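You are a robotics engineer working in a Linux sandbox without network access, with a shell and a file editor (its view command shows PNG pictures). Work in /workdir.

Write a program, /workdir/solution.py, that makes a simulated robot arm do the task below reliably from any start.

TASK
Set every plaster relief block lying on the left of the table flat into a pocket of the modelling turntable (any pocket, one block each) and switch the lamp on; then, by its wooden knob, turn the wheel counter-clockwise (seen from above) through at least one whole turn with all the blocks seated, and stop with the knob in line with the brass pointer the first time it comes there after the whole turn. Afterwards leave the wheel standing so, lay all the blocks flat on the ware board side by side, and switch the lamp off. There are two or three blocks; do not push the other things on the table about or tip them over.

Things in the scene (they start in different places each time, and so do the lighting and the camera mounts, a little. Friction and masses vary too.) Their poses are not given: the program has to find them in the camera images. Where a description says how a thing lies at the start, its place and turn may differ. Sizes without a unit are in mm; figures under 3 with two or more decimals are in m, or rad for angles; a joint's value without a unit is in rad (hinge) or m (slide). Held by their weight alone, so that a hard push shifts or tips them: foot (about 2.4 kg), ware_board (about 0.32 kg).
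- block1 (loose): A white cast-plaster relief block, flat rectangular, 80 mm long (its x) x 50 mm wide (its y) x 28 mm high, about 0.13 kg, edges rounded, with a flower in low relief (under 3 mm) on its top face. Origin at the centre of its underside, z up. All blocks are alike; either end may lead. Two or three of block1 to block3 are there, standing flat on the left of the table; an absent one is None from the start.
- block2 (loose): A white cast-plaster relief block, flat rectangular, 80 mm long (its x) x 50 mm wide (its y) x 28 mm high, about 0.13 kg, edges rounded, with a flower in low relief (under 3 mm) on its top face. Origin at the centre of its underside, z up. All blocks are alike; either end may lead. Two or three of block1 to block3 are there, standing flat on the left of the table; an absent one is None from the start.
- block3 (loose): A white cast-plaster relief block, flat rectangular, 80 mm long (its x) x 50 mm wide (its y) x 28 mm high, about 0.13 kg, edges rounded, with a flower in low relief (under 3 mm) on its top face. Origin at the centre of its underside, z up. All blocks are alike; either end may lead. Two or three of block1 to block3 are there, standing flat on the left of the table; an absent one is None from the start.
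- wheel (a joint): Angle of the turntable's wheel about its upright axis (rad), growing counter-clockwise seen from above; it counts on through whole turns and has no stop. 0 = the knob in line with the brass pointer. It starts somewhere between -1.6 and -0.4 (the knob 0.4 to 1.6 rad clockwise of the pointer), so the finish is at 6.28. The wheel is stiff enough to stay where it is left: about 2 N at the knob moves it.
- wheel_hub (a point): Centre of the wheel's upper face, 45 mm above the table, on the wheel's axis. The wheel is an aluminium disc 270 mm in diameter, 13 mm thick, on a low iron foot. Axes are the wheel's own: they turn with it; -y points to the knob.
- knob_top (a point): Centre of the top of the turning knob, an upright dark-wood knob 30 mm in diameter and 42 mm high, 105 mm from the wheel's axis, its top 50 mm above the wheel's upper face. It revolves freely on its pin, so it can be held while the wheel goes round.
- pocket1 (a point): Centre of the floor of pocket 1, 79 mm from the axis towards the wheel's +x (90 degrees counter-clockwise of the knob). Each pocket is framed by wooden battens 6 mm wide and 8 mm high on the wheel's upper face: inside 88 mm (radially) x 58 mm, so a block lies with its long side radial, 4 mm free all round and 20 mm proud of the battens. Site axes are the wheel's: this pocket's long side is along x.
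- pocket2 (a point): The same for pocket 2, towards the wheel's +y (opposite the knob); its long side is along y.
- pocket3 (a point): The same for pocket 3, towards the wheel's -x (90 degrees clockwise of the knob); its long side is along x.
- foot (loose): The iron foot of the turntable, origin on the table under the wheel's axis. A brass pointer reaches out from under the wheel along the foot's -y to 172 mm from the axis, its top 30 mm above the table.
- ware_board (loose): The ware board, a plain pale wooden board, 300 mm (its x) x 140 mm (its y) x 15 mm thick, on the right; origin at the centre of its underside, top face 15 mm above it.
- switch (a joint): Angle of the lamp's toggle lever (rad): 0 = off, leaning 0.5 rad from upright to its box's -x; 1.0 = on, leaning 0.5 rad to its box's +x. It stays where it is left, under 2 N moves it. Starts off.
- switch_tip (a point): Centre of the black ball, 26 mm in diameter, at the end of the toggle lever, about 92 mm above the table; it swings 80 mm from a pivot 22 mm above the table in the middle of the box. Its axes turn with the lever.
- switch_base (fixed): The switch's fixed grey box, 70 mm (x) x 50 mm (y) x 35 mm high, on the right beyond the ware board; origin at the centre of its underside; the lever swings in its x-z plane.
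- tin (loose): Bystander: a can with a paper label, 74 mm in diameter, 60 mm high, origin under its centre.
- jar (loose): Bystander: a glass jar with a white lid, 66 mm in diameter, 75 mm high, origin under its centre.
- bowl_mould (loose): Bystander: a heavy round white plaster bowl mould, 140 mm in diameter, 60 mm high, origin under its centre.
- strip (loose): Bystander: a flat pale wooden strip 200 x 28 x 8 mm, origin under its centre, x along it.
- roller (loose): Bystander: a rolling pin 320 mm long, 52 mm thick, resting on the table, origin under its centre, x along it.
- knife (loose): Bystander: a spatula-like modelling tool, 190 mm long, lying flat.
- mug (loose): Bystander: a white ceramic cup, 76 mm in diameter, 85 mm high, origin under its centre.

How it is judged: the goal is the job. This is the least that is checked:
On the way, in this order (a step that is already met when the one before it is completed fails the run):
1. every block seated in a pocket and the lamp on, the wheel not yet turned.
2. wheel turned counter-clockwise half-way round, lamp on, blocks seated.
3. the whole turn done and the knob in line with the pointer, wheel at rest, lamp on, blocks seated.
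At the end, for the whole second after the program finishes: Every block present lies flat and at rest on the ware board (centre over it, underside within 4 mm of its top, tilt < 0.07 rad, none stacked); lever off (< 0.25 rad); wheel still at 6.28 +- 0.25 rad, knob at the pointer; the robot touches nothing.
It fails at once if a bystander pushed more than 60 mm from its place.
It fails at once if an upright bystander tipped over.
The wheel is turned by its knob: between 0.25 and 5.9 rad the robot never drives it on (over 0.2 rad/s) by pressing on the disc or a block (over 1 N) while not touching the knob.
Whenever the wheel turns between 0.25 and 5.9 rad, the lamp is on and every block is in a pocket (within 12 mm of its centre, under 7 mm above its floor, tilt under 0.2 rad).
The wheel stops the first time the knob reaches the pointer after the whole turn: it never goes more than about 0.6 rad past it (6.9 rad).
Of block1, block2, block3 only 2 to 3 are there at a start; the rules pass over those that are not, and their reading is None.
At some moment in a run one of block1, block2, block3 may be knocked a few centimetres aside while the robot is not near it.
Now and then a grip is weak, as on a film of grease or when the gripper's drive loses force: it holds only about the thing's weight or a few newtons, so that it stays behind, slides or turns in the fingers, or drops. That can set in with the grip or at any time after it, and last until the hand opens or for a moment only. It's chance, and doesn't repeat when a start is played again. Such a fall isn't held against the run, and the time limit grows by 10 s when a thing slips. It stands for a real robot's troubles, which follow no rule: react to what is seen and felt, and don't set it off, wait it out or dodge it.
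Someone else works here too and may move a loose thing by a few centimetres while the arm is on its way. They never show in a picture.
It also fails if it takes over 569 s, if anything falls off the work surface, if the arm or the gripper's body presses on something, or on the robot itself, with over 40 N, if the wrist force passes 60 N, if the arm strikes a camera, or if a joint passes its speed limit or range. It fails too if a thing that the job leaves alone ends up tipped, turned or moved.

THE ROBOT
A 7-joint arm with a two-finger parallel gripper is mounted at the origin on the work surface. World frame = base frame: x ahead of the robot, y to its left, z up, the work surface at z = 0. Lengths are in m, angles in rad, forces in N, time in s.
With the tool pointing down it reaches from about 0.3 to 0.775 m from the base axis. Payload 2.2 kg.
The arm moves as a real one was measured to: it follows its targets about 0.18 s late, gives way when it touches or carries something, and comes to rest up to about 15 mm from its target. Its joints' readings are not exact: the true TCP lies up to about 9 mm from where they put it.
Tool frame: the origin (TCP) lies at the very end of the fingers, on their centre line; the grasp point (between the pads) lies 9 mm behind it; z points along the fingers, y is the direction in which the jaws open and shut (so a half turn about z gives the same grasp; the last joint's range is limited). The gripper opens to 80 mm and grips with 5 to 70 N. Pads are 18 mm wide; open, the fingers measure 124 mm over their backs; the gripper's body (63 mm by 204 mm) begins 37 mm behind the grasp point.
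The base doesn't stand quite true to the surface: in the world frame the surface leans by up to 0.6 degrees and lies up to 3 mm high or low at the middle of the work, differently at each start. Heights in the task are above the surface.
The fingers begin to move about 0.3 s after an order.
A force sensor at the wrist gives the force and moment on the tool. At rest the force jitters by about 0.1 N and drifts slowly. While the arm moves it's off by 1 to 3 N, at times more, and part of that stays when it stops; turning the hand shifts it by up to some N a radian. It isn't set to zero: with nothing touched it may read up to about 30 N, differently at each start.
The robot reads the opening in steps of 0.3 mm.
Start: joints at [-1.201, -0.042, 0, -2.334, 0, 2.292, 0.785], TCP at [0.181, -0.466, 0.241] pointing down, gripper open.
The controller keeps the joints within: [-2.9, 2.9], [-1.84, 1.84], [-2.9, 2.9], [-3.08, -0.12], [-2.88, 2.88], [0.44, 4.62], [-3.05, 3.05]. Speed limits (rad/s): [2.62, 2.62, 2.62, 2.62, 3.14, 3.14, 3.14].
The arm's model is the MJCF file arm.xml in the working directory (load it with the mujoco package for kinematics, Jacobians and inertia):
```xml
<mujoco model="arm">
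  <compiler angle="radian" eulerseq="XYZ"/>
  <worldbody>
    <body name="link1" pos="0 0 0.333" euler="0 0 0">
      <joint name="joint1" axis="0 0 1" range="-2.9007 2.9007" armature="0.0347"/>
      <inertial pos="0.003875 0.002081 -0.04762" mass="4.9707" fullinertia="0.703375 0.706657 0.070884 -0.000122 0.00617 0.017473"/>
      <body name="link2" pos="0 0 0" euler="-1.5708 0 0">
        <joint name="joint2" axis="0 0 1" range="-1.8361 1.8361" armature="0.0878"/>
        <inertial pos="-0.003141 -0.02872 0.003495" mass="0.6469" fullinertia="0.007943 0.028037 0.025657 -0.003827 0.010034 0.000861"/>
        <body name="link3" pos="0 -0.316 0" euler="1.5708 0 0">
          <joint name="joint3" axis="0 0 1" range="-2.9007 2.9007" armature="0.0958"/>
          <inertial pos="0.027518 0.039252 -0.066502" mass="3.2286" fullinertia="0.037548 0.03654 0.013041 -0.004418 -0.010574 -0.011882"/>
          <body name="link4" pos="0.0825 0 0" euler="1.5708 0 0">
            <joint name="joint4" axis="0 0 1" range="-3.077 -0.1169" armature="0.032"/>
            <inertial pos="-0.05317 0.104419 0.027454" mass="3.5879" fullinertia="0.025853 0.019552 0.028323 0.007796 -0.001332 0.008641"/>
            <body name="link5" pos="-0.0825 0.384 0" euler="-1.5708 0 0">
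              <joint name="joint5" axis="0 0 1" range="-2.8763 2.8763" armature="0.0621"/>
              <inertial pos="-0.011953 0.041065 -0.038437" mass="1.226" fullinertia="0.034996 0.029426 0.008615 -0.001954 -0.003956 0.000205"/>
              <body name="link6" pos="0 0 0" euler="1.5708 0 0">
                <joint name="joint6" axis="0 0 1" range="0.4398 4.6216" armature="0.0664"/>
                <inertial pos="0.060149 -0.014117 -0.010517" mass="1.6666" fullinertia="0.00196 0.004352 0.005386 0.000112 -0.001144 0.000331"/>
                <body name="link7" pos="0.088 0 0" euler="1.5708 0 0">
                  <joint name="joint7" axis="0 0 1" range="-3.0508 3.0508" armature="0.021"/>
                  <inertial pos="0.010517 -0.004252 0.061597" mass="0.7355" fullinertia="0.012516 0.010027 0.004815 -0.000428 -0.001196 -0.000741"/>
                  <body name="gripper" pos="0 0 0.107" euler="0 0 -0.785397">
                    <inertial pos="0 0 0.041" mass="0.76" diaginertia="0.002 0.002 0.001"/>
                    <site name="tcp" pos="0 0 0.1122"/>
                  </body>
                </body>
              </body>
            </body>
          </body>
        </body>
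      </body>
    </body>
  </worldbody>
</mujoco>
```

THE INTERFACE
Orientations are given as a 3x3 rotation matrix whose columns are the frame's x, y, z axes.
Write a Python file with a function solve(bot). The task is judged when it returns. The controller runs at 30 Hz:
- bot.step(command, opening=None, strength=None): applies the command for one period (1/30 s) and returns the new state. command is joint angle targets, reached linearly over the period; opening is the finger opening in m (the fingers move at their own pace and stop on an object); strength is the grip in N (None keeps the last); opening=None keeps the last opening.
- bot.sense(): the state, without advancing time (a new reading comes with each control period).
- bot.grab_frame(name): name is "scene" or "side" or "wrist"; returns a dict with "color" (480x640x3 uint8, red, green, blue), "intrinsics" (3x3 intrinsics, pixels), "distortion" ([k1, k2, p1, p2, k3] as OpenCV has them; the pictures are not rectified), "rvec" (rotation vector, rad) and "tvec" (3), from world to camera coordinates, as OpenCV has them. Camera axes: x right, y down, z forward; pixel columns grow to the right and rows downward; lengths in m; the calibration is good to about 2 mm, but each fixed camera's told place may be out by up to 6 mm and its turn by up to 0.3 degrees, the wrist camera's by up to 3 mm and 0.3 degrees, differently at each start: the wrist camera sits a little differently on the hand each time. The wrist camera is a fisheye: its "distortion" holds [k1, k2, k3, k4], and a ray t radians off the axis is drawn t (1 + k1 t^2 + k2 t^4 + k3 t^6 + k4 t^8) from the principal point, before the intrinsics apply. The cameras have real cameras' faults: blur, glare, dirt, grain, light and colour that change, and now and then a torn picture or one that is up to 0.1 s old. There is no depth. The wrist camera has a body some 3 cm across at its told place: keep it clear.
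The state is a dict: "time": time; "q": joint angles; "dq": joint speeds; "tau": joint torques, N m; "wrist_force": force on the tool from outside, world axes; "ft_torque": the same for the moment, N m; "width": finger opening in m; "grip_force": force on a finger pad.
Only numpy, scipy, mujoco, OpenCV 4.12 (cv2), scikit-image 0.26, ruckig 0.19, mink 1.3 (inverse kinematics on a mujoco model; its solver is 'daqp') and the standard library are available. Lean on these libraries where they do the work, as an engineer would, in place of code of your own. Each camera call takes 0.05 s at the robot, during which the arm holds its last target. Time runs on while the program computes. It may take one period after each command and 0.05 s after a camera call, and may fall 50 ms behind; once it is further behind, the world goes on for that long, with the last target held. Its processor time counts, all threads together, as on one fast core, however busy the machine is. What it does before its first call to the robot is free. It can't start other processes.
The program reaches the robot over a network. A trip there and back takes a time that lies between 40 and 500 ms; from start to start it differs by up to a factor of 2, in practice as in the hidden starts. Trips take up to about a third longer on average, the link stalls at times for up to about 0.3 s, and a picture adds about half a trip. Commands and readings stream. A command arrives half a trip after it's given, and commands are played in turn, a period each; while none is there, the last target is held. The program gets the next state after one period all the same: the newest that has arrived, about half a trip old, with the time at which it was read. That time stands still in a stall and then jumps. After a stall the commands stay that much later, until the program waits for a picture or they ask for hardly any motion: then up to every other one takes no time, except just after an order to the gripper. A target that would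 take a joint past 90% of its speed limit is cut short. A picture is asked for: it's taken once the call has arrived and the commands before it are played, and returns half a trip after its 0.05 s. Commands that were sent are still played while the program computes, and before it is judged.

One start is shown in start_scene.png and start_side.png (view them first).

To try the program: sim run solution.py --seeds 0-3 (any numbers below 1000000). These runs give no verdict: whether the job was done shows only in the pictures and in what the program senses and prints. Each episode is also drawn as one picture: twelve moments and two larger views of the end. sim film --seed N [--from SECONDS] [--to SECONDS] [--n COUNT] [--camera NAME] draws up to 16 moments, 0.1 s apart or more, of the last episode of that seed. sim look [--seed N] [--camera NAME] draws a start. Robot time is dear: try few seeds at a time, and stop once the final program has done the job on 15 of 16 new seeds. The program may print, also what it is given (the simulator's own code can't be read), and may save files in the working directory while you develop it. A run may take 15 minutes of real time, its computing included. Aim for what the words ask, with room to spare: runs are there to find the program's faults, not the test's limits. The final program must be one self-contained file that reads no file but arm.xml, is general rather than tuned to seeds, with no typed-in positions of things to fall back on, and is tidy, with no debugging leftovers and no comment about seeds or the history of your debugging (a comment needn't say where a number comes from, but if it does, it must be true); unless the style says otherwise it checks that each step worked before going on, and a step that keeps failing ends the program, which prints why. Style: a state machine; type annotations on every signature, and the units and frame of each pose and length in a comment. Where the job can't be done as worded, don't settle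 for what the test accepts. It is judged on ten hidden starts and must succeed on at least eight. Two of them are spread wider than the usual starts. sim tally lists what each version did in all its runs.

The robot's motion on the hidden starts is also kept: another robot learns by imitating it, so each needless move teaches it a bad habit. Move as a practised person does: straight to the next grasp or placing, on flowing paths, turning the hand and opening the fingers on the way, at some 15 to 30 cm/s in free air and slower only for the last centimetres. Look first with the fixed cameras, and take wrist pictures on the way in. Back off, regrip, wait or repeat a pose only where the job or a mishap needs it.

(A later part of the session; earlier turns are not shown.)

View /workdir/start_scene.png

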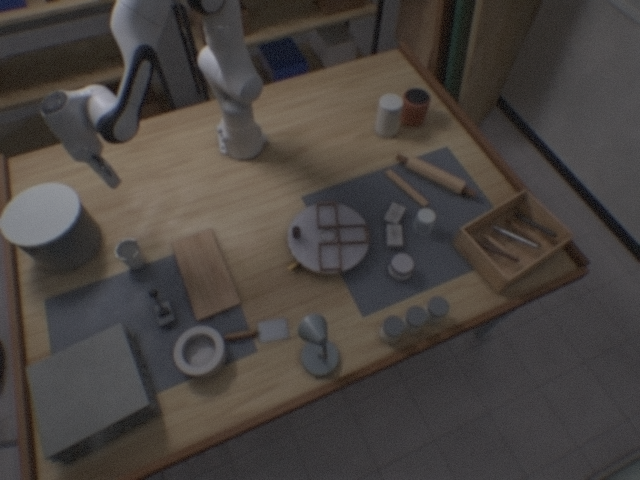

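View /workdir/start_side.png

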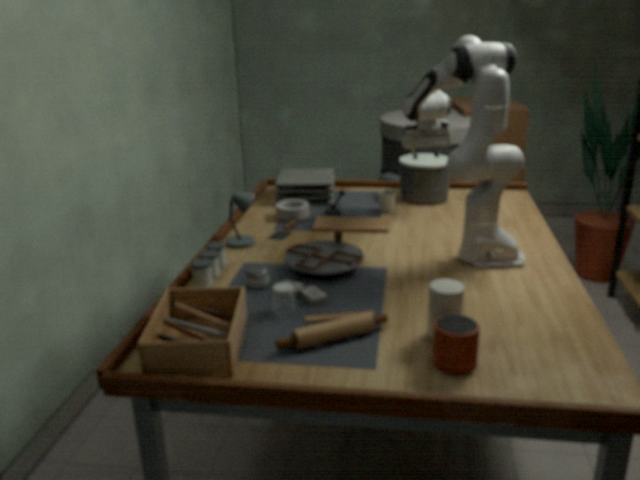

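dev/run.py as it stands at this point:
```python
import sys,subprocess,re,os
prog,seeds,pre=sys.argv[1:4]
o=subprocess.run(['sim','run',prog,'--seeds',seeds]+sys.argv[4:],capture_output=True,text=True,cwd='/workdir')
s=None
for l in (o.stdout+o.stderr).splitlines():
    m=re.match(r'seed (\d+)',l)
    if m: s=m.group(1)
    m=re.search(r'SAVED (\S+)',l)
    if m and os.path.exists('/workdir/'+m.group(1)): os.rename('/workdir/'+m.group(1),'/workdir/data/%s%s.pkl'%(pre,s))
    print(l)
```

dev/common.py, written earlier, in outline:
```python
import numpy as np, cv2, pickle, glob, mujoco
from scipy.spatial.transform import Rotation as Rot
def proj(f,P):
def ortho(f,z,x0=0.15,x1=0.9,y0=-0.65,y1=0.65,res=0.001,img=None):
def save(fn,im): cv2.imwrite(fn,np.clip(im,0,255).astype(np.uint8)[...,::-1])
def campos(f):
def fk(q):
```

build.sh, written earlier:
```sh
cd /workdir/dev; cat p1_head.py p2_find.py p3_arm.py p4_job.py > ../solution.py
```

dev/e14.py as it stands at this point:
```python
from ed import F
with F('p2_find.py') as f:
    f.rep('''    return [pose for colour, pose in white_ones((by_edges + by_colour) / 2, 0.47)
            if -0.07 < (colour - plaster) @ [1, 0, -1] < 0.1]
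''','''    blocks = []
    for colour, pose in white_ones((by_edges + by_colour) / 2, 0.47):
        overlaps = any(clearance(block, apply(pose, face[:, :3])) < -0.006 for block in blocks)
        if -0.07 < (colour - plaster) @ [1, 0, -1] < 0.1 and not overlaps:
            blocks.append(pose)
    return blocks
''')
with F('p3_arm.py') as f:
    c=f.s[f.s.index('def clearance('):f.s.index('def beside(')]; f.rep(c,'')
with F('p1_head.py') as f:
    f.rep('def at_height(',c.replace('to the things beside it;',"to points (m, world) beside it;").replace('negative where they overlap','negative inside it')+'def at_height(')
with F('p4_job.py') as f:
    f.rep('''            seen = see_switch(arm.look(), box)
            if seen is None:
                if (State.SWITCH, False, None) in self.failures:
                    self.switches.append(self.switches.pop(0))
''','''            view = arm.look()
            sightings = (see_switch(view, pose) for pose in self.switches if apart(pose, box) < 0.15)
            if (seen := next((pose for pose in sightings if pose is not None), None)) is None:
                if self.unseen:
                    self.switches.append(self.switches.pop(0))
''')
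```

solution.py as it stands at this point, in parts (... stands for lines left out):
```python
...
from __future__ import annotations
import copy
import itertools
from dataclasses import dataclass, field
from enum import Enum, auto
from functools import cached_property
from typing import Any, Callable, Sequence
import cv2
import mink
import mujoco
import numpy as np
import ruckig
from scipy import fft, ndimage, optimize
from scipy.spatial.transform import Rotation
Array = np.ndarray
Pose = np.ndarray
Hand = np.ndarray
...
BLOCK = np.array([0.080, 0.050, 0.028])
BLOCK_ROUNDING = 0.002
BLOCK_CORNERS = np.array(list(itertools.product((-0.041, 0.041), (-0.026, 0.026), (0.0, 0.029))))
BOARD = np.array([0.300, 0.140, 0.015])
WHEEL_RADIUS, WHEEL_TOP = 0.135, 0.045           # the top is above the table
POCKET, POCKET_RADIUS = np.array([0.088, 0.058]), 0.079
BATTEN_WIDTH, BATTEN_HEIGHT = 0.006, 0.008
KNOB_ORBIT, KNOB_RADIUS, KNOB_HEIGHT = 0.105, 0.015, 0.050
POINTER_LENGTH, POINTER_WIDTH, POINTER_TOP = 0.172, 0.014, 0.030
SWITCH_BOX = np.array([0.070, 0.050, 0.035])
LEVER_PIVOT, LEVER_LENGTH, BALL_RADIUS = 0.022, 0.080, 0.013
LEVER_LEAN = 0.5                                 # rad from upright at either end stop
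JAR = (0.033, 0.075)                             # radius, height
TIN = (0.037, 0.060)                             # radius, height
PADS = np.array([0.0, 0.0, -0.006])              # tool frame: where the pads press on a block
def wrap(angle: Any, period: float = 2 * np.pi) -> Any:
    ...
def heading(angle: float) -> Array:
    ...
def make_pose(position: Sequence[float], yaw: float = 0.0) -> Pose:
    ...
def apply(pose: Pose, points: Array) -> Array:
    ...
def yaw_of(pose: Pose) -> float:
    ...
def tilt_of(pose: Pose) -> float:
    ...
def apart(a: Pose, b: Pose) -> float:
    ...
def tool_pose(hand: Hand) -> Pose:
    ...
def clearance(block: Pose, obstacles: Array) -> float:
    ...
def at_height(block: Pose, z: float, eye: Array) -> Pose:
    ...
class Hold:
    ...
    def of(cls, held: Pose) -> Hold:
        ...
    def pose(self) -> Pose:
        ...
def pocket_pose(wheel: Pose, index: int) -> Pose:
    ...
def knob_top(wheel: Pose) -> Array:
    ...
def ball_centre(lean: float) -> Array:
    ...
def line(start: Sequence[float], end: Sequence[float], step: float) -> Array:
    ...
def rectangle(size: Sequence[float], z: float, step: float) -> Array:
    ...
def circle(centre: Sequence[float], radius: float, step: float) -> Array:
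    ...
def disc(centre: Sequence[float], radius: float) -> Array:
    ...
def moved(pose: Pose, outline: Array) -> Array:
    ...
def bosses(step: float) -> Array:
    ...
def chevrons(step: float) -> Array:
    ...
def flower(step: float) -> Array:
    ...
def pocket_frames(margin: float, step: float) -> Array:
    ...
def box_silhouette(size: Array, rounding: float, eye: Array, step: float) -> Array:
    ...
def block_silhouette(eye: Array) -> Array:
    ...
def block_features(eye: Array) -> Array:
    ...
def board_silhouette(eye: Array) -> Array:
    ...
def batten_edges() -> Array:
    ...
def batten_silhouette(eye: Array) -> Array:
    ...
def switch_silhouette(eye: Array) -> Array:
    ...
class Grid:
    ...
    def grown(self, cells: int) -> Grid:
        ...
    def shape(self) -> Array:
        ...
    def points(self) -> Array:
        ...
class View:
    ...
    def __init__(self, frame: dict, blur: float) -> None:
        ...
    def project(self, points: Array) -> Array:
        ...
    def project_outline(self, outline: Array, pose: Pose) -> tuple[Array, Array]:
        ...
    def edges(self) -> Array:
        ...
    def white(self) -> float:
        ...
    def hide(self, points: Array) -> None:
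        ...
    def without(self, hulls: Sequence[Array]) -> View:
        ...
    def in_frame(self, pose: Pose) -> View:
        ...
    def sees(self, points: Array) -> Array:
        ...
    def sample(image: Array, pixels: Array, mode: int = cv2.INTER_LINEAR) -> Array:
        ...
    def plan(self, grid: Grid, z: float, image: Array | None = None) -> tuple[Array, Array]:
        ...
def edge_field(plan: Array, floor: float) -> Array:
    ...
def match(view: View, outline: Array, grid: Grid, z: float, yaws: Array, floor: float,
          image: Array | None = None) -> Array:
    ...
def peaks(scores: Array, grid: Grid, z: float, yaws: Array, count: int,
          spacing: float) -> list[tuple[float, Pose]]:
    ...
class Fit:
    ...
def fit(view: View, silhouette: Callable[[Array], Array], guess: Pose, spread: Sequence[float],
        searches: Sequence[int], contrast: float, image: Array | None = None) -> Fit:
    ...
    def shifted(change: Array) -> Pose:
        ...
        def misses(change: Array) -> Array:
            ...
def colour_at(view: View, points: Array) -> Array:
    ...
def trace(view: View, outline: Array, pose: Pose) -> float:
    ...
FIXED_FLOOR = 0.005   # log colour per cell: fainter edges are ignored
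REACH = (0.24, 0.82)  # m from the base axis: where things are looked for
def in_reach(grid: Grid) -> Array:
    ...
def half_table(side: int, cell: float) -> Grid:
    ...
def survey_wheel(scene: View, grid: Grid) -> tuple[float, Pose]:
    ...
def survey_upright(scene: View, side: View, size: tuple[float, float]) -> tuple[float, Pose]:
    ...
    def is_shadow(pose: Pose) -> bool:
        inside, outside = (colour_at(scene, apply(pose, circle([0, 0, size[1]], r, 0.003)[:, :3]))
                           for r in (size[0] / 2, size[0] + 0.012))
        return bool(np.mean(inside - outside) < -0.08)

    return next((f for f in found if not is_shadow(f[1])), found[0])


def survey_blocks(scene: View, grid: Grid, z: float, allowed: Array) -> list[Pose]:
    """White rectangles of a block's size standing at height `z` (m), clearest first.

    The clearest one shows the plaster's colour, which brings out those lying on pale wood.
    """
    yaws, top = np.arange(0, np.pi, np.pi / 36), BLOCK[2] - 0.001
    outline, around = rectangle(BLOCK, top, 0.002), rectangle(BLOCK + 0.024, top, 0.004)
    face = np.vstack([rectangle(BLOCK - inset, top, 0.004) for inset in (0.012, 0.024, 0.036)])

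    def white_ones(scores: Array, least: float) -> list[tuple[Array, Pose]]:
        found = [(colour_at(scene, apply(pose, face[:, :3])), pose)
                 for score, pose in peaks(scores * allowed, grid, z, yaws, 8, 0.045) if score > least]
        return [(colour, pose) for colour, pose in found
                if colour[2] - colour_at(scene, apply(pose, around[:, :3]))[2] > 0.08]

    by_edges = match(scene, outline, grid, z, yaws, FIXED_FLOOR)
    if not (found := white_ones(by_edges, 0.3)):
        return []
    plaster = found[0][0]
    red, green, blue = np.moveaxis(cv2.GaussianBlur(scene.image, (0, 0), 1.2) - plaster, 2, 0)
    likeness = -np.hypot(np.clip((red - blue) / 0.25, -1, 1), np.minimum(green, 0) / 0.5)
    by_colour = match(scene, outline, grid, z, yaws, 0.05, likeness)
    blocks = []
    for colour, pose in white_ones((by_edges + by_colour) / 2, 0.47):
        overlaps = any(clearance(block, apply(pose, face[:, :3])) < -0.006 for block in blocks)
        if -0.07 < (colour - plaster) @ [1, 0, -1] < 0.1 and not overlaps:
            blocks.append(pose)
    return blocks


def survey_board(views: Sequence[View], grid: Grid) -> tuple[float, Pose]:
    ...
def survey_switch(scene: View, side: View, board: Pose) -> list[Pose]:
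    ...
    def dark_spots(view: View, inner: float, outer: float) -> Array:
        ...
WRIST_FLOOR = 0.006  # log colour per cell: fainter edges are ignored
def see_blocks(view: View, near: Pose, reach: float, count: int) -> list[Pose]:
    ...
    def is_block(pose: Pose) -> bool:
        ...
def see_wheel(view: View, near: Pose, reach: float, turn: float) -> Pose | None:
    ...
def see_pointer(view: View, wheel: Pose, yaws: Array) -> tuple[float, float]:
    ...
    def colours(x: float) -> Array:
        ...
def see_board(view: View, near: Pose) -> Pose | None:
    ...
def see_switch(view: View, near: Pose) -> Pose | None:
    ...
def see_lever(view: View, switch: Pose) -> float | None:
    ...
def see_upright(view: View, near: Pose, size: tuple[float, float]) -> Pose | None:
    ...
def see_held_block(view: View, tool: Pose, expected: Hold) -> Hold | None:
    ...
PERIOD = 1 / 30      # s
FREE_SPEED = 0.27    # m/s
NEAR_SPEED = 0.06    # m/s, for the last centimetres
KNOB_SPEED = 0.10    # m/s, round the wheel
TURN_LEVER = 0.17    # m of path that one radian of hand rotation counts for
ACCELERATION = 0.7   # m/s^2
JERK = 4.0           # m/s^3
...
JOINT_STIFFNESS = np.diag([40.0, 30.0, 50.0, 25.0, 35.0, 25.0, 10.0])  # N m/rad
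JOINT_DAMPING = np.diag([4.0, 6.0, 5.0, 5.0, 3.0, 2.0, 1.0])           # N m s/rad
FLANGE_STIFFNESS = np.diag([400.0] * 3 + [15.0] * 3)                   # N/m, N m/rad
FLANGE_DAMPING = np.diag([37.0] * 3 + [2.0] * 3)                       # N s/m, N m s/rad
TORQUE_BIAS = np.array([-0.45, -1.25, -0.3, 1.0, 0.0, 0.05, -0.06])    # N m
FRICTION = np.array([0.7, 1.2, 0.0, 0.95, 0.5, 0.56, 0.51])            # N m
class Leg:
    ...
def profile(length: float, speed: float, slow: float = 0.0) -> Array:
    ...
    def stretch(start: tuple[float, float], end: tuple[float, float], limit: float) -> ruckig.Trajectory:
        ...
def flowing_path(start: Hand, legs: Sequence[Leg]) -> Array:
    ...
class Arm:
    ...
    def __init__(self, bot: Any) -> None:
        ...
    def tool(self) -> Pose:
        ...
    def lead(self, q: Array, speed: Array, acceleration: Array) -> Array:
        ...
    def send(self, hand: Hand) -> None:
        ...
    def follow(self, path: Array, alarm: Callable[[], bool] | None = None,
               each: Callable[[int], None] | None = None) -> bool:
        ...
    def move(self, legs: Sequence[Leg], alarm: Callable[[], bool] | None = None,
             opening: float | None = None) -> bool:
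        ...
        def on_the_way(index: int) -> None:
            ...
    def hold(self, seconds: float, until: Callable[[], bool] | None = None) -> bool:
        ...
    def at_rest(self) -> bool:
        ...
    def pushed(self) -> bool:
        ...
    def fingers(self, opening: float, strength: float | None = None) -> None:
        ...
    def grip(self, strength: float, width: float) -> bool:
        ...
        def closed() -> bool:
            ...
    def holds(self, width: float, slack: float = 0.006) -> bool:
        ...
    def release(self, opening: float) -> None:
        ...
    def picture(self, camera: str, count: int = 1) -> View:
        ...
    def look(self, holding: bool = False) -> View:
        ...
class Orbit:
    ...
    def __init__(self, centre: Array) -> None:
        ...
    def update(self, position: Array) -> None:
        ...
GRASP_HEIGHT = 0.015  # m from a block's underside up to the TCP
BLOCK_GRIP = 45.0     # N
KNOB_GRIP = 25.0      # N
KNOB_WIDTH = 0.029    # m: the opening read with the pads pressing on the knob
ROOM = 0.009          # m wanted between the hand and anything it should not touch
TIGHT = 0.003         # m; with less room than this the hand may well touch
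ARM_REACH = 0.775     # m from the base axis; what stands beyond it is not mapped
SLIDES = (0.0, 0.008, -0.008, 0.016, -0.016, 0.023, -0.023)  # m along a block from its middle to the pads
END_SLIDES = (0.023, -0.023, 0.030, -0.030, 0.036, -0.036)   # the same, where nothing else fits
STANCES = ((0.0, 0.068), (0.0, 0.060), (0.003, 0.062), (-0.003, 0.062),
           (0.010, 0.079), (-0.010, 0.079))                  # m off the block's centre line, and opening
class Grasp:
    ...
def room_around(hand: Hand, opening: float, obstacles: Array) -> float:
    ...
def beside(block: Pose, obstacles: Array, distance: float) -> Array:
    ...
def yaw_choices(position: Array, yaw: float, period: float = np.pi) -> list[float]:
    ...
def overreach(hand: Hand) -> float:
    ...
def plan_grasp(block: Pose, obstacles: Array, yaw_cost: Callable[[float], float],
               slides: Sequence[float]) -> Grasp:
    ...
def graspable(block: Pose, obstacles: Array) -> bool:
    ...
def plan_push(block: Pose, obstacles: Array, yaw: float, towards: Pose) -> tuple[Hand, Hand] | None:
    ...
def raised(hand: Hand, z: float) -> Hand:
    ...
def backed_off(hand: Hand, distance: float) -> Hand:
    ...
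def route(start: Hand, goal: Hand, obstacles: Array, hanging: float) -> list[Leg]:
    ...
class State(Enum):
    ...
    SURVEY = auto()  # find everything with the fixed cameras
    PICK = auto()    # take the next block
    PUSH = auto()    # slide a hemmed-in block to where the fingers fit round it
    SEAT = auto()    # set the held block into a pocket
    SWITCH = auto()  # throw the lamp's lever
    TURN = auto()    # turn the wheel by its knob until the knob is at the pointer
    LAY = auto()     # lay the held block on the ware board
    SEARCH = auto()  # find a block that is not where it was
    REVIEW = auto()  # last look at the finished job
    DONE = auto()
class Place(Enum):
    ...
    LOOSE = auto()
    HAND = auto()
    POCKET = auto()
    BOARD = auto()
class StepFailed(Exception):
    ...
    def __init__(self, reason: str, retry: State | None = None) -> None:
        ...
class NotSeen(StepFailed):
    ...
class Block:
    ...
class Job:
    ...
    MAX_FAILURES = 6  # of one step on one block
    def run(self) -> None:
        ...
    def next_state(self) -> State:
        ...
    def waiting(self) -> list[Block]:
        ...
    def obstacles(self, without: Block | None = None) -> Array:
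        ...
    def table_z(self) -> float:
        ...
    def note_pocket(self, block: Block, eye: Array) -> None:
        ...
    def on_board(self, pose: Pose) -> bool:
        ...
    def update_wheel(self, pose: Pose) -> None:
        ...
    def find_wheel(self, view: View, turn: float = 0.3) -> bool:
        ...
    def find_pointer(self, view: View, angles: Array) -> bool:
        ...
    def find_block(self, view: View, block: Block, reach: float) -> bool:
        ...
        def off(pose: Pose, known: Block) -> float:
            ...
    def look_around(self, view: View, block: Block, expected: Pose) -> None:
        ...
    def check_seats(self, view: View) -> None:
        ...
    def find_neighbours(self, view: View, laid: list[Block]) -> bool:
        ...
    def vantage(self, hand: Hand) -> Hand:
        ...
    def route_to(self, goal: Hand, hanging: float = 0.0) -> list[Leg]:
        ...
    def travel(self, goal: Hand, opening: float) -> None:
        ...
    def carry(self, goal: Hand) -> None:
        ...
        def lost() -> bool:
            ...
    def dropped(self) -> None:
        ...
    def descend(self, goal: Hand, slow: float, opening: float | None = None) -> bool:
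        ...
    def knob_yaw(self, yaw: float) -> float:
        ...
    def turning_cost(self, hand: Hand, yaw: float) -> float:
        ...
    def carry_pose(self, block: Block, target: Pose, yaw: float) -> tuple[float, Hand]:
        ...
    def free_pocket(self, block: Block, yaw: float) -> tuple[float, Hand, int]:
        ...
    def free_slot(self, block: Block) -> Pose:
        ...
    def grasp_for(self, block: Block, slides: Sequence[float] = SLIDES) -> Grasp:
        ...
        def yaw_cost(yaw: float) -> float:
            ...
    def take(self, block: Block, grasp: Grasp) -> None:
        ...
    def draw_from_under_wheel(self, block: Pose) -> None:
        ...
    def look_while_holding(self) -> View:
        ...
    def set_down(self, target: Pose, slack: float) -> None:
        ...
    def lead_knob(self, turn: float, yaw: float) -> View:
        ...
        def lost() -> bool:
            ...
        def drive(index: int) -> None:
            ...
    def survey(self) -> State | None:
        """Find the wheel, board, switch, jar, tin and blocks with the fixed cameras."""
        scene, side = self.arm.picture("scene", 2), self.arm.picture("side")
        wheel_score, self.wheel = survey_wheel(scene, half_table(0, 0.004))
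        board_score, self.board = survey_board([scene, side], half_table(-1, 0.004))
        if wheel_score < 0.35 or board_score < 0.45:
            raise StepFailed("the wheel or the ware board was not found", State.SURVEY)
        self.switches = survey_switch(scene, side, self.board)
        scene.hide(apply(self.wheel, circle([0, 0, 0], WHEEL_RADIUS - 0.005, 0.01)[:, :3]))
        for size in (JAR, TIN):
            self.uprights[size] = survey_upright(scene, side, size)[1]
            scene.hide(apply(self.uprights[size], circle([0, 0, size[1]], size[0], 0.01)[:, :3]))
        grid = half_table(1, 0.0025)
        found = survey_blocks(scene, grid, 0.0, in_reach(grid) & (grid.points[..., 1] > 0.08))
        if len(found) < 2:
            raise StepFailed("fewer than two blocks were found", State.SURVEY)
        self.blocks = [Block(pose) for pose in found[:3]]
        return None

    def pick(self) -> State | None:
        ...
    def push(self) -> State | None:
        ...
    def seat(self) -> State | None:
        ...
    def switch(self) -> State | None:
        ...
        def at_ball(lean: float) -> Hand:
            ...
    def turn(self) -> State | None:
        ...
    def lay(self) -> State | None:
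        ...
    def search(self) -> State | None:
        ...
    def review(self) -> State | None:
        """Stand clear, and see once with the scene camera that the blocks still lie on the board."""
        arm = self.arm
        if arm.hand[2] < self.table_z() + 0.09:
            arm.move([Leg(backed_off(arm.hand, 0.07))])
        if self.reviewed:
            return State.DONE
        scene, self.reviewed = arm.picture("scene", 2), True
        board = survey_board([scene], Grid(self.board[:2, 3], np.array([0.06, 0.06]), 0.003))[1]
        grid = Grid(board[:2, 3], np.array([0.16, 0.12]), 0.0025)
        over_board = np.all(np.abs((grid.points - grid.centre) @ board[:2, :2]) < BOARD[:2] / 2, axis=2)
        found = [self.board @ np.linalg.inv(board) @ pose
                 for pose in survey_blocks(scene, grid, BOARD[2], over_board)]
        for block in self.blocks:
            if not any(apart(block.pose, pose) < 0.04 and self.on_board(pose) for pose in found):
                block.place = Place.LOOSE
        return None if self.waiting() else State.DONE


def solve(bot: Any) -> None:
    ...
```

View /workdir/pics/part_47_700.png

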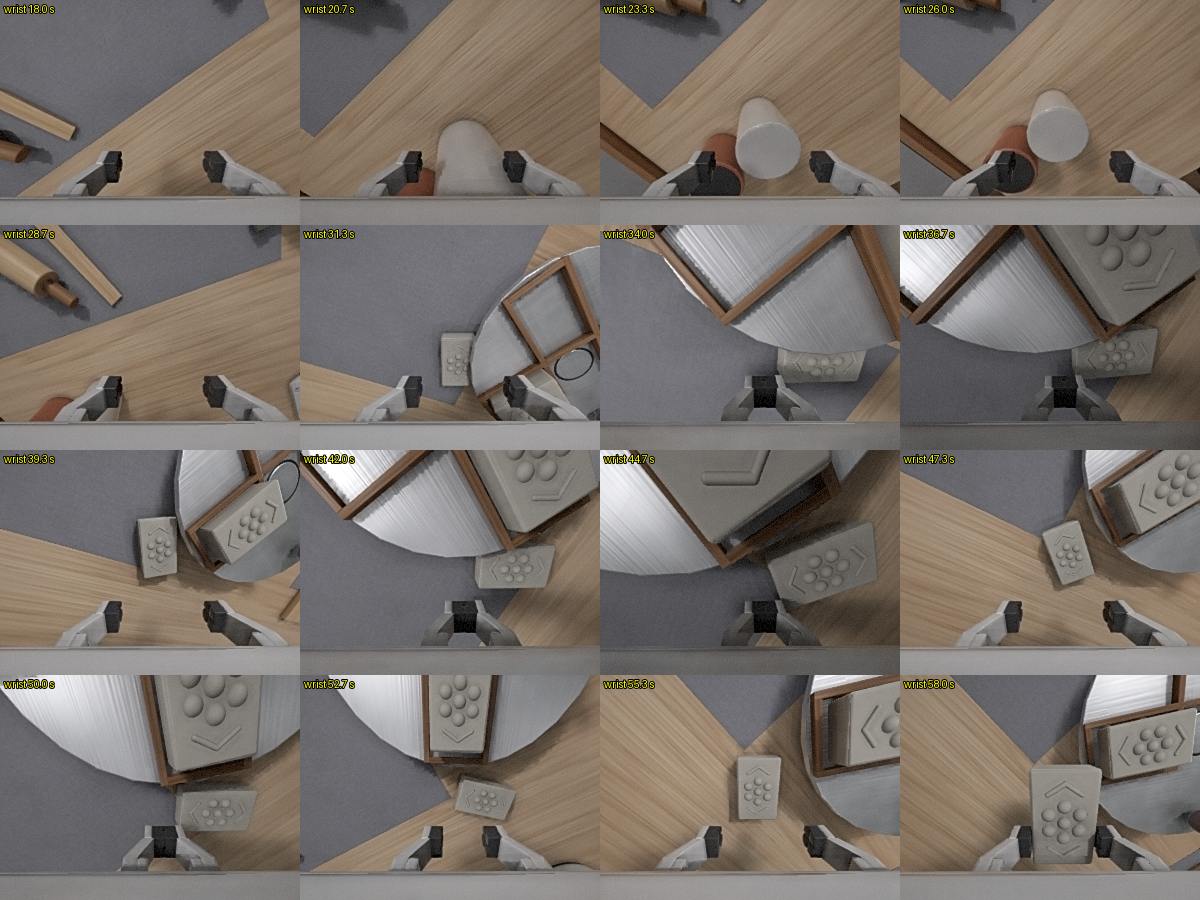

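```bash
cd /workdir/dev; cat probe0.py; python run.py dev/probe0.py 700 s | grep -v 'drawn\|SAVED'; cat > t21.py <<'E'
from common import *
import sys,time; sys.path.insert(0,'/workdir'); import solution as S; from solution import *
np.set_printoptions(precision=3,suppress=True)
for fn in sorted(glob.glob('../data/s*.pkl')):
    o=pickle.load(open(fn,'rb')); f=dict(o['f'][0]); f['color']=(f['color'].astype(np.float32)+o['f'][2]['color'])/2
    v=View(f,1.0); sd=View(o['f'][1],1.0)
    ws,w=survey_wheel(v,half_table(0,0.004))
    v.hide(apply(w,circle([0,0,0],.13,.01)[:,:3])); U=[]
    for size in (JAR,TIN):
        sc,p=survey_upright(v,sd,size); U.append((sc,p,size)); v.hide(apply(p,circle([0,0,size[1]],size[0],.01)[:,:3]))
    rec=[]; op=S.peaks
    def pk(*a):
        x=op(*a); rec.append(x); return x
    S.peaks=pk
    g=half_table(1,0.0025); B=survey_blocks(v,g,0,in_reach(g)&(g.points[...,1]>.08)); S.peaks=op
    out=[]
    for b in B:
        sc=[s for s,p in rec[-1] if p is b][0]
        gg=Grid(b[:2,3],np.array([.012,.02]),.002); yy=yaw_of(b)+np.arange(-.2,.21,.05)
        ss=match(sd,rectangle(BLOCK,.027,.002),gg,0,yy,FIXED_FLOOR).max()
        out.append('%s %.2f/%.2f'%(b[:2,3],sc,ss))
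    print(fn[9:-4],' | '.join(out))
E
python t21.py; sim look --seed 700 --camera scene 2>/dev/null || (cd ..; sim look --seed 700 --camera scene)
```

```text
import numpy as np, pickle, time, os
def solve(bot):
    out={'s':[bot.sense()],'f':[]}
    for n in ['scene','side','scene']:
        f=bot.grab_frame(n); f['name']=n; out['f'].append(f); out['s'].append(bot.sense())
    fn='data/tmp_%d.pkl'%time.time_ns()
    print(round(out['s'][-1]['time'],2),'SAVED',fn)
    pickle.dump(out,open(fn,'wb'))
seed 700: ran (3.99 s)
  peaks (forces smoothed over 0.04 s; joint_speed as a share of its limit): {'wrist_N': 0.07, 'joint_speed': 0.0}
  printed:
1 run
0 [0.547 0.345] 0.86/0.33 | [0.458 0.312] 0.86/0.49 | [0.262 0.343] 0.76/0.48
1 [0.495 0.357] 0.85/0.58 | [0.443 0.195] 0.80/0.41 | [0.432 0.285] 0.79/0.49
10 [0.67  0.237] 0.88/0.49 | [0.52 0.21] 0.85/0.30 | [0.432 0.325] 0.85/0.62
11 [0.455 0.282] 0.84/0.47 | [0.402 0.163] 0.83/0.41 | [0.383 0.35 ] 0.73/0.57
12 [0.5   0.305] 0.85/0.47 | [0.482 0.17 ] 0.78/0.45
13 [0.448 0.28 ] 0.86/0.57 | [0.568 0.315] 0.86/0.58 | [0.458 0.185] 0.85/0.54
14 [0.54  0.195] 0.87/0.49 | [0.583 0.35 ] 0.85/0.35 | [0.438 0.36 ] 0.77/0.66
15 [0.557 0.247] 0.84/0.44 | [0.64  0.295] 0.80/0.43 | [0.34 0.38] 0.77/0.73
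16 [0.62  0.225] 0.83/0.43 | [0.545 0.425] 0.76/0.45 | [0.445 0.407] 0.75/0.47
17 [0.593 0.395] 0.86/0.49 | [0.54  0.275] 0.86/0.51 | [0.463 0.335] 0.84/0.63
18 [0.61 0.35] 0.85/0.40 | [0.465 0.422] 0.82/0.74 | [0.435 0.328] 0.77/0.42
19 [0.415 0.438] 0.79/0.45 | [0.32  0.338] 0.68/0.54
2 [0.487 0.247] 0.87/0.55 | [0.458 0.345] 0.86/0.58 | [0.44  0.443] 0.84/0.62
20 [0.677 0.18 ] 0.84/0.40 | [0.468 0.263] 0.79/0.60 | [0.472 0.155] 0.69/0.36
21 [0.608 0.385] 0.79/0.38 | [0.535 0.292] 0.79/0.47 | [0.435 0.335] 0.69/0.49
22 [0.438 0.367] 0.84/0.48 | [0.522 0.302] 0.84/0.55
23 [0.495 0.343] 0.83/0.59 | [0.415 0.41 ] 0.80/0.53 | [0.378 0.31 ] 0.74/0.52
24 [0.652 0.277] 0.86/0.44 | [0.375 0.415] 0.80/0.46
25 [0.425 0.35 ] 0.80/0.53 | [0.472 0.18 ] 0.79/0.37
26 [0.555 0.362] 0.86/0.50 | [0.415 0.367] 0.84/0.71
27 [0.535 0.237] 0.84/0.47 | [0.47 0.32] 0.83/0.51
3 [0.557 0.407] 0.83/0.47 | [0.565 0.27 ] 0.83/0.53 | [0.412 0.297] 0.82/0.70
4 [0.545 0.19 ] 0.86/0.47 | [0.64  0.247] 0.85/0.41 | [0.393 0.273] 0.83/0.64
5 [0.45  0.378] 0.83/0.54 | [0.63  0.315] 0.82/0.34 | [0.502 0.3  ] 0.79/0.49
502 [0.52  0.273] 0.79/0.52 | [0.583 0.198] 0.78/0.42
6 [0.63  0.268] 0.81/0.25 | [0.59  0.188] 0.80/0.31
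600 [0.535 0.205] 0.81/0.62 | [0.407 0.287] 0.80/0.64
601 [0.482 0.29 ] 0.84/0.44 | [0.425 0.383] 0.79/0.35 | [0.302 0.32 ] 0.60/0.36
602 [0.492 0.158] 0.86/0.49 | [0.613 0.268] 0.86/0.59
603 [0.6  0.23] 0.86/0.42 | [0.395 0.16 ] 0.83/0.59 | [0.487 0.275] 0.83/0.47
604 [0.48 0.29] 0.79/0.44 | [0.522 0.417] 0.78/0.49 | [0.417 0.217] 0.77/0.58
605 [0.542 0.37 ] 0.86/0.61 | [0.412 0.275] 0.81/0.62
606 [0.585 0.347] 0.86/0.33 | [0.48  0.405] 0.83/0.68 | [0.328 0.362] 0.63/0.50
607 [0.487 0.27 ] 0.81/0.45 | [0.47 0.38] 0.81/0.53 | [0.395 0.263] 0.80/0.54
608 [0.588 0.158] 0.85/0.44 | [0.615 0.36 ] 0.84/0.51 | [0.4  0.21] 0.84/0.44
609 [0.502 0.237] 0.80/0.46 | [0.37 0.3 ] 0.80/0.51 | [0.3   0.372] 0.77/0.45
610 [0.42  0.305] 0.82/0.66 | [0.59  0.287] 0.69/0.61
611 [0.625 0.307] 0.86/0.41 | [0.51  0.302] 0.84/0.57 | [0.362 0.305] 0.75/0.63
612 [0.637 0.26 ] 0.87/0.42 | [0.465 0.378] 0.85/0.53 | [0.37  0.215] 0.79/0.44 | [0.455 0.468] 0.47/0.22
613 [0.542 0.245] 0.88/0.52 | [0.468 0.285] 0.85/0.52
614 [0.593 0.225] 0.84/0.36 | [0.505 0.24 ] 0.83/0.41 | [0.285 0.325] 0.67/0.43
615 [0.647 0.282] 0.85/0.31 | [0.627 0.19 ] 0.83/0.51 | [0.49  0.295] 0.82/0.60
616 [0.505 0.385] 0.85/0.73 | [0.372 0.34 ] 0.82/0.71
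617 [0.58  0.265] 0.82/0.67 | [0.575 0.395] 0.82/0.44 | [0.36 0.37] 0.73/0.55
618 [0.532 0.328] 0.82/0.54 | [0.415 0.33 ] 0.80/0.47
619 [0.555 0.352] 0.85/0.31 | [0.445 0.292] 0.83/0.56 | [0.353 0.44 ] 0.68/0.56
620 [0.44  0.167] 0.88/0.31 | [0.353 0.253] 0.82/0.35
621 [0.51 0.23] 0.82/0.44 | [0.507 0.37 ] 0.81/0.70
622 [0.512 0.245] 0.87/0.41 | [0.285 0.325] 0.51/0.56
623 [0.58  0.323] 0.83/0.44 | [0.47 0.35] 0.78/0.52
624 [0.6   0.222] 0.88/0.57 | [0.445 0.205] 0.86/0.50 | [0.44  0.292] 0.85/0.48
625 [0.397 0.325] 0.85/0.46 | [0.477 0.212] 0.74/0.54 | [0.502 0.13 ] 0.69/0.53
626 [0.615 0.227] 0.86/0.50 | [0.43 0.34] 0.81/0.56 | [0.492 0.273] 0.81/0.61
627 [0.43  0.352] 0.85/0.29 | [0.515 0.398] 0.83/0.48 | [0.362 0.427] 0.75/0.13
628 [0.608 0.307] 0.85/0.38 | [0.453 0.198] 0.84/0.47 | [0.46 0.36] 0.74/0.46
629 [0.41 0.28] 0.85/0.46 | [0.54  0.152] 0.83/0.46
630 [0.6   0.307] 0.87/0.31 | [0.512 0.352] 0.83/0.42 | [0.388 0.247] 0.81/0.57
7 [0.397 0.222] 0.83/0.52 | [0.645 0.312] 0.82/0.35
700 [0.578 0.212] 0.84/0.42 | [0.422 0.145] 0.67/0.45 | [0.18 0.54] 0.47/0.16
8 [0.59  0.295] 0.85/0.60 | [0.532 0.46 ] 0.83/0.53 | [0.497 0.375] 0.83/0.56
9 [0.453 0.167] 0.85/0.25 | [0.613 0.333] 0.85/0.45 | [0.343 0.383] 0.76/0.53
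picture: /workdir/dev/pics/look_5.png
```

```bash
cd /workdir/dev; cat > e17.py <<'E'
from ed import F
with F('p2_find.py') as f:
    f.rep('''def survey_blocks(scene: View, grid: Grid, z: float, allowed: Array) -> list[Pose]:
    """White rectangles of a block's size standing at height `z` (m), clearest first.

    The clearest one shows the plaster's colour, which brings out those lying on pale wood.
''','''def survey_blocks(scene: View, side: View, grid: Grid, z: float, allowed: Array) -> list[Pose]:
    """White rectangles of a block's size standing at height `z` (m), clearest first.

    The clearest one shows the plaster's colour, which brings out those lying on pale wood.
    A faint one counts only if the side camera shows it too.
''')
    f.cut('''    def white_ones(''','''    by_edges = match(scene, outline''','''    def white_ones(scores: Array, least: float) -> list[tuple[float, Array, Pose]]:
        found = [(score, colour_at(scene, apply(pose, face[:, :3])), pose)
                 for score, pose in peaks(scores * allowed, grid, z, yaws, 8, 0.045) if score > least]
        return [(score, colour, pose) for score, colour, pose in found
                if colour[2] - colour_at(scene, apply(pose, around[:, :3]))[2] > 0.08]

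    def from_side(pose: Pose) -> float:
        near = Grid(pose[:2, 3], np.array([0.012, 0.02]), 0.002)
        return match(side, outline, near, z, yaw_of(pose) + np.linspace(-0.2, 0.2, 9), FIXED_FLOOR).max()

''')
    f.rep("plaster = found[0][0]","plaster = found[0][1]")
    f.rep('''    for colour, pose in white_ones((by_edges + by_colour) / 2, 0.47):
''','''    for score, colour, pose in white_ones((by_edges + by_colour) / 2, 0.42):
''')
    f.rep('''        if -0.07 < (colour - plaster) @ [1, 0, -1] < 0.1 and not overlaps:
''','''        like_plaster = -0.07 < (colour - plaster) @ [1, 0, -1] < 0.1
        if like_plaster and not overlaps and (score > 0.56 or score + 0.5 * from_side(pose) > 0.65):
''')
with F('p4_job.py') as f:
    f.rep("survey_blocks(scene, grid, 0.0,","survey_blocks(scene, side, grid, 0.0,")
    f.rep('''scene, self.reviewed = arm.picture("scene", 2), True''','''scene, side, self.reviewed = arm.picture("scene", 2), arm.picture("side"), True''')
    f.rep("survey_blocks(scene, grid, BOARD[2]","survey_blocks(scene, side, grid, BOARD[2]")
    f.rep("see once with the scene camera that","see once with the fixed cameras that")
E
cat ed.py; python e17.py; sh build.sh; sed -n '/^def survey_blocks/,/^def survey_board/p' p2_find.py; sed -i 's/survey_blocks(v,g/survey_blocks(v,sd,g/' t21.py t3.py; sed 's/2, 0.42)/2, 0.33)/; s/(score > 0.56 or/(score > 0.0 or/' ../solution.py > sol_loose.py; sed 's/import solution as S; from solution import/import sol_loose as S; from sol_loose import/' t21.py > t22.py; python t22.py | grep -E ' 0\.[345][0-9]/' 
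```

```text
class F:
    def __init__(s,fn): s.fn=fn; s.s=open('/workdir/dev/'+fn).read()
    def rep(s,a,b):
        assert a in s.s,a
        s.s=s.s.replace(a,b); return s
    def cut(s,a,b,new=''):
        i=s.s.index(a); j=s.s.index(b,i) if b else len(s.s); s.s=s.s[:i]+new+s.s[j:]; return s
    def __enter__(s): return s
    def __exit__(s,t,*a):
        if t is None: open('/workdir/dev/'+s.fn,'w').write(s.s)
def survey_blocks(scene: View, side: View, grid: Grid, z: float, allowed: Array) -> list[Pose]:
    """White rectangles of a block's size standing at height `z` (m), clearest first.

    The clearest one shows the plaster's colour, which brings out those lying on pale wood.
    A faint one counts only if the side camera shows it too.
    """
    yaws, top = np.arange(0, np.pi, np.pi / 36), BLOCK[2] - 0.001
    outline, around = rectangle(BLOCK, top, 0.002), rectangle(BLOCK + 0.024, top, 0.004)
    face = np.vstack([rectangle(BLOCK - inset, top, 0.004) for inset in (0.012, 0.024, 0.036)])

    def white_ones(scores: Array, least: float) -> list[tuple[float, Array, Pose]]:
        found = [(score, colour_at(scene, apply(pose, face[:, :3])), pose)
                 for score, pose in peaks(scores * allowed, grid, z, yaws, 8, 0.045) if score > least]
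        return [(score, colour, pose) for score, colour, pose in found
                if colour[2] - colour_at(scene, apply(pose, around[:, :3]))[2] > 0.08]

    def from_side(pose: Pose) -> float:
        near = Grid(pose[:2, 3], np.array([0.012, 0.02]), 0.002)
        return match(side, outline, near, z, yaw_of(pose) + np.linspace(-0.2, 0.2, 9), FIXED_FLOOR).max()

    by_edges = match(scene, outline, grid, z, yaws, FIXED_FLOOR)
    if not (found := white_ones(by_edges, 0.3)):
        return []
    plaster = found[0][1]
    red, green, blue = np.moveaxis(cv2.GaussianBlur(scene.image, (0, 0), 1.2) - plaster, 2, 0)
    likeness = -np.hypot(np.clip((red - blue) / 0.25, -1, 1), np.minimum(green, 0) / 0.5)
    by_colour = match(scene, outline, grid, z, yaws, 0.05, likeness)
    blocks = []
    for score, colour, pose in white_ones((by_edges + by_colour) / 2, 0.42):
        overlaps = any(clearance(block, apply(pose, face[:, :3])) < -0.006 for block in blocks)
        like_plaster = -0.07 < (colour - plaster) @ [1, 0, -1] < 0.1
        if like_plaster and not overlaps and (score > 0.56 or score + 0.5 * from_side(pose) > 0.65):
            blocks.append(pose)
    return blocks


def survey_board(views: Sequence[View], grid: Grid) -> tuple[float, Pose]:
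0 [0.547 0.345] 0.86/0.33 | [0.458 0.312] 0.86/0.49 | [0.262 0.343] 0.76/0.48 | [0.752 0.305] 0.39/0.24 | [0.575 0.502] 0.35/0.10
10 [0.67  0.237] 0.88/0.49 | [0.52 0.21] 0.85/0.30 | [0.432 0.325] 0.85/0.62 | [0.735 0.335] 0.36/0.19
12 [0.5   0.305] 0.85/0.47 | [0.482 0.17 ] 0.78/0.45 | [0.18  0.515] 0.41/0.07 | [0.725 0.3  ] 0.34/0.35
13 [0.448 0.28 ] 0.86/0.57 | [0.568 0.315] 0.86/0.58 | [0.458 0.185] 0.85/0.54 | [0.728 0.158] 0.36/0.37
14 [0.54  0.195] 0.87/0.49 | [0.583 0.35 ] 0.85/0.35 | [0.438 0.36 ] 0.77/0.66 | [0.598 0.49 ] 0.36/0.17
17 [0.593 0.395] 0.86/0.49 | [0.54  0.275] 0.86/0.51 | [0.463 0.335] 0.84/0.63 | [0.75  0.328] 0.40/0.19 | [0.635 0.5  ] 0.33/0.15
19 [0.415 0.438] 0.79/0.45 | [0.32  0.338] 0.68/0.54 | [0.742 0.31 ] 0.33/0.33
20 [0.677 0.18 ] 0.84/0.40 | [0.468 0.263] 0.79/0.60 | [0.472 0.155] 0.69/0.36 | [0.762 0.253] 0.35/0.05
22 [0.438 0.367] 0.84/0.48 | [0.522 0.302] 0.84/0.55 | [0.76  0.242] 0.34/0.13
23 [0.495 0.343] 0.83/0.59 | [0.415 0.41 ] 0.80/0.53 | [0.378 0.31 ] 0.74/0.52 | [0.55  0.535] 0.38/0.20 | [0.765 0.27 ] 0.36/0.28
24 [0.652 0.277] 0.86/0.44 | [0.375 0.415] 0.80/0.46 | [0.765 0.255] 0.36/0.21
27 [0.535 0.237] 0.84/0.47 | [0.47 0.32] 0.83/0.51 | [0.18  0.545] 0.39/0.27 | [0.63  0.475] 0.34/0.14
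3 [0.557 0.407] 0.83/0.47 | [0.565 0.27 ] 0.83/0.53 | [0.412 0.297] 0.82/0.70 | [0.598 0.55 ] 0.40/0.24
5 [0.45  0.378] 0.83/0.54 | [0.63  0.315] 0.82/0.34 | [0.502 0.3  ] 0.79/0.49 | [0.76  0.285] 0.38/0.29
502 [0.52  0.273] 0.79/0.52 | [0.583 0.198] 0.78/0.42 | [0.18  0.525] 0.40/0.24 | [0.715 0.277] 0.36/0.13
600 [0.535 0.205] 0.81/0.62 | [0.407 0.287] 0.80/0.64 | [0.67 0.23] 0.37/0.21
601 [0.482 0.29 ] 0.84/0.44 | [0.425 0.383] 0.79/0.35 | [0.302 0.32 ] 0.60/0.36 | [0.75  0.302] 0.34/0.22
602 [0.492 0.158] 0.86/0.49 | [0.613 0.268] 0.86/0.59 | [0.75  0.328] 0.36/0.21
604 [0.48 0.29] 0.79/0.44 | [0.522 0.417] 0.78/0.49 | [0.417 0.217] 0.77/0.58 | [0.72  0.345] 0.36/0.24 | [0.61 0.51] 0.35/0.14
605 [0.542 0.37 ] 0.86/0.61 | [0.412 0.275] 0.81/0.62 | [0.79  0.193] 0.33/0.07
606 [0.585 0.347] 0.86/0.33 | [0.48  0.405] 0.83/0.68 | [0.328 0.362] 0.63/0.50 | [0.735 0.285] 0.34/0.23
607 [0.487 0.27 ] 0.81/0.45 | [0.47 0.38] 0.81/0.53 | [0.395 0.263] 0.80/0.54 | [0.465 0.495] 0.39/0.08
608 [0.588 0.158] 0.85/0.44 | [0.615 0.36 ] 0.84/0.51 | [0.4  0.21] 0.84/0.44 | [0.557 0.525] 0.36/0.16
609 [0.502 0.237] 0.80/0.46 | [0.37 0.3 ] 0.80/0.51 | [0.3   0.372] 0.77/0.45 | [0.18  0.542] 0.38/0.12
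610 [0.42  0.305] 0.82/0.66 | [0.59  0.287] 0.69/0.61 | [0.36 0.47] 0.43/0.19 | [0.455 0.502] 0.40/0.17
612 [0.637 0.26 ] 0.87/0.42 | [0.465 0.378] 0.85/0.53 | [0.37  0.215] 0.79/0.44 | [0.455 0.468] 0.47/0.22 | [0.752 0.323] 0.37/0.19
613 [0.542 0.245] 0.88/0.52 | [0.468 0.285] 0.85/0.52 | [0.562 0.505] 0.37/0.21
614 [0.593 0.225] 0.84/0.36 | [0.505 0.24 ] 0.83/0.41 | [0.285 0.325] 0.67/0.43 | [0.61 0.5 ] 0.33/0.08
616 [0.505 0.385] 0.85/0.73 | [0.372 0.34 ] 0.82/0.71 | [0.18 0.51] 0.36/0.01 | [0.605 0.475] 0.34/0.18
618 [0.532 0.328] 0.82/0.54 | [0.415 0.33 ] 0.80/0.47 | [0.705 0.34 ] 0.34/0.34
619 [0.555 0.352] 0.85/0.31 | [0.445 0.292] 0.83/0.56 | [0.353 0.44 ] 0.68/0.56 | [0.755 0.282] 0.38/0.22 | [0.555 0.495] 0.34/0.21
620 [0.44  0.167] 0.88/0.31 | [0.353 0.253] 0.82/0.35 | [0.752 0.315] 0.37/0.31 | [0.637 0.435] 0.34/0.22
621 [0.51 0.23] 0.82/0.44 | [0.507 0.37 ] 0.81/0.70 | [0.58 0.52] 0.35/0.18
622 [0.512 0.245] 0.87/0.41 | [0.285 0.325] 0.51/0.56
624 [0.6   0.222] 0.88/0.57 | [0.445 0.205] 0.86/0.50 | [0.44  0.292] 0.85/0.48 | [0.738 0.338] 0.33/0.18
626 [0.615 0.227] 0.86/0.50 | [0.43 0.34] 0.81/0.56 | [0.492 0.273] 0.81/0.61 | [0.583 0.52 ] 0.41/0.16 | [0.733 0.24 ] 0.34/0.26
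627 [0.43  0.352] 0.85/0.29 | [0.515 0.398] 0.83/0.48 | [0.362 0.427] 0.75/0.13 | [0.18  0.542] 0.46/0.21 | [0.635 0.492] 0.40/0.18
700 [0.578 0.212] 0.84/0.42 | [0.422 0.145] 0.67/0.45 | [0.18 0.54] 0.47/0.16 | [0.788 0.12 ] 0.35/0.16 | [0.613 0.455] 0.33/0.22
8 [0.59  0.295] 0.85/0.60 | [0.532 0.46 ] 0.83/0.53 | [0.497 0.375] 0.83/0.56 | [0.733 0.33 ] 0.35/0.28
9 [0.453 0.167] 0.85/0.25 | [0.613 0.333] 0.85/0.45 | [0.343 0.383] 0.76/0.53 | [0.75  0.285] 0.36/0.42
```

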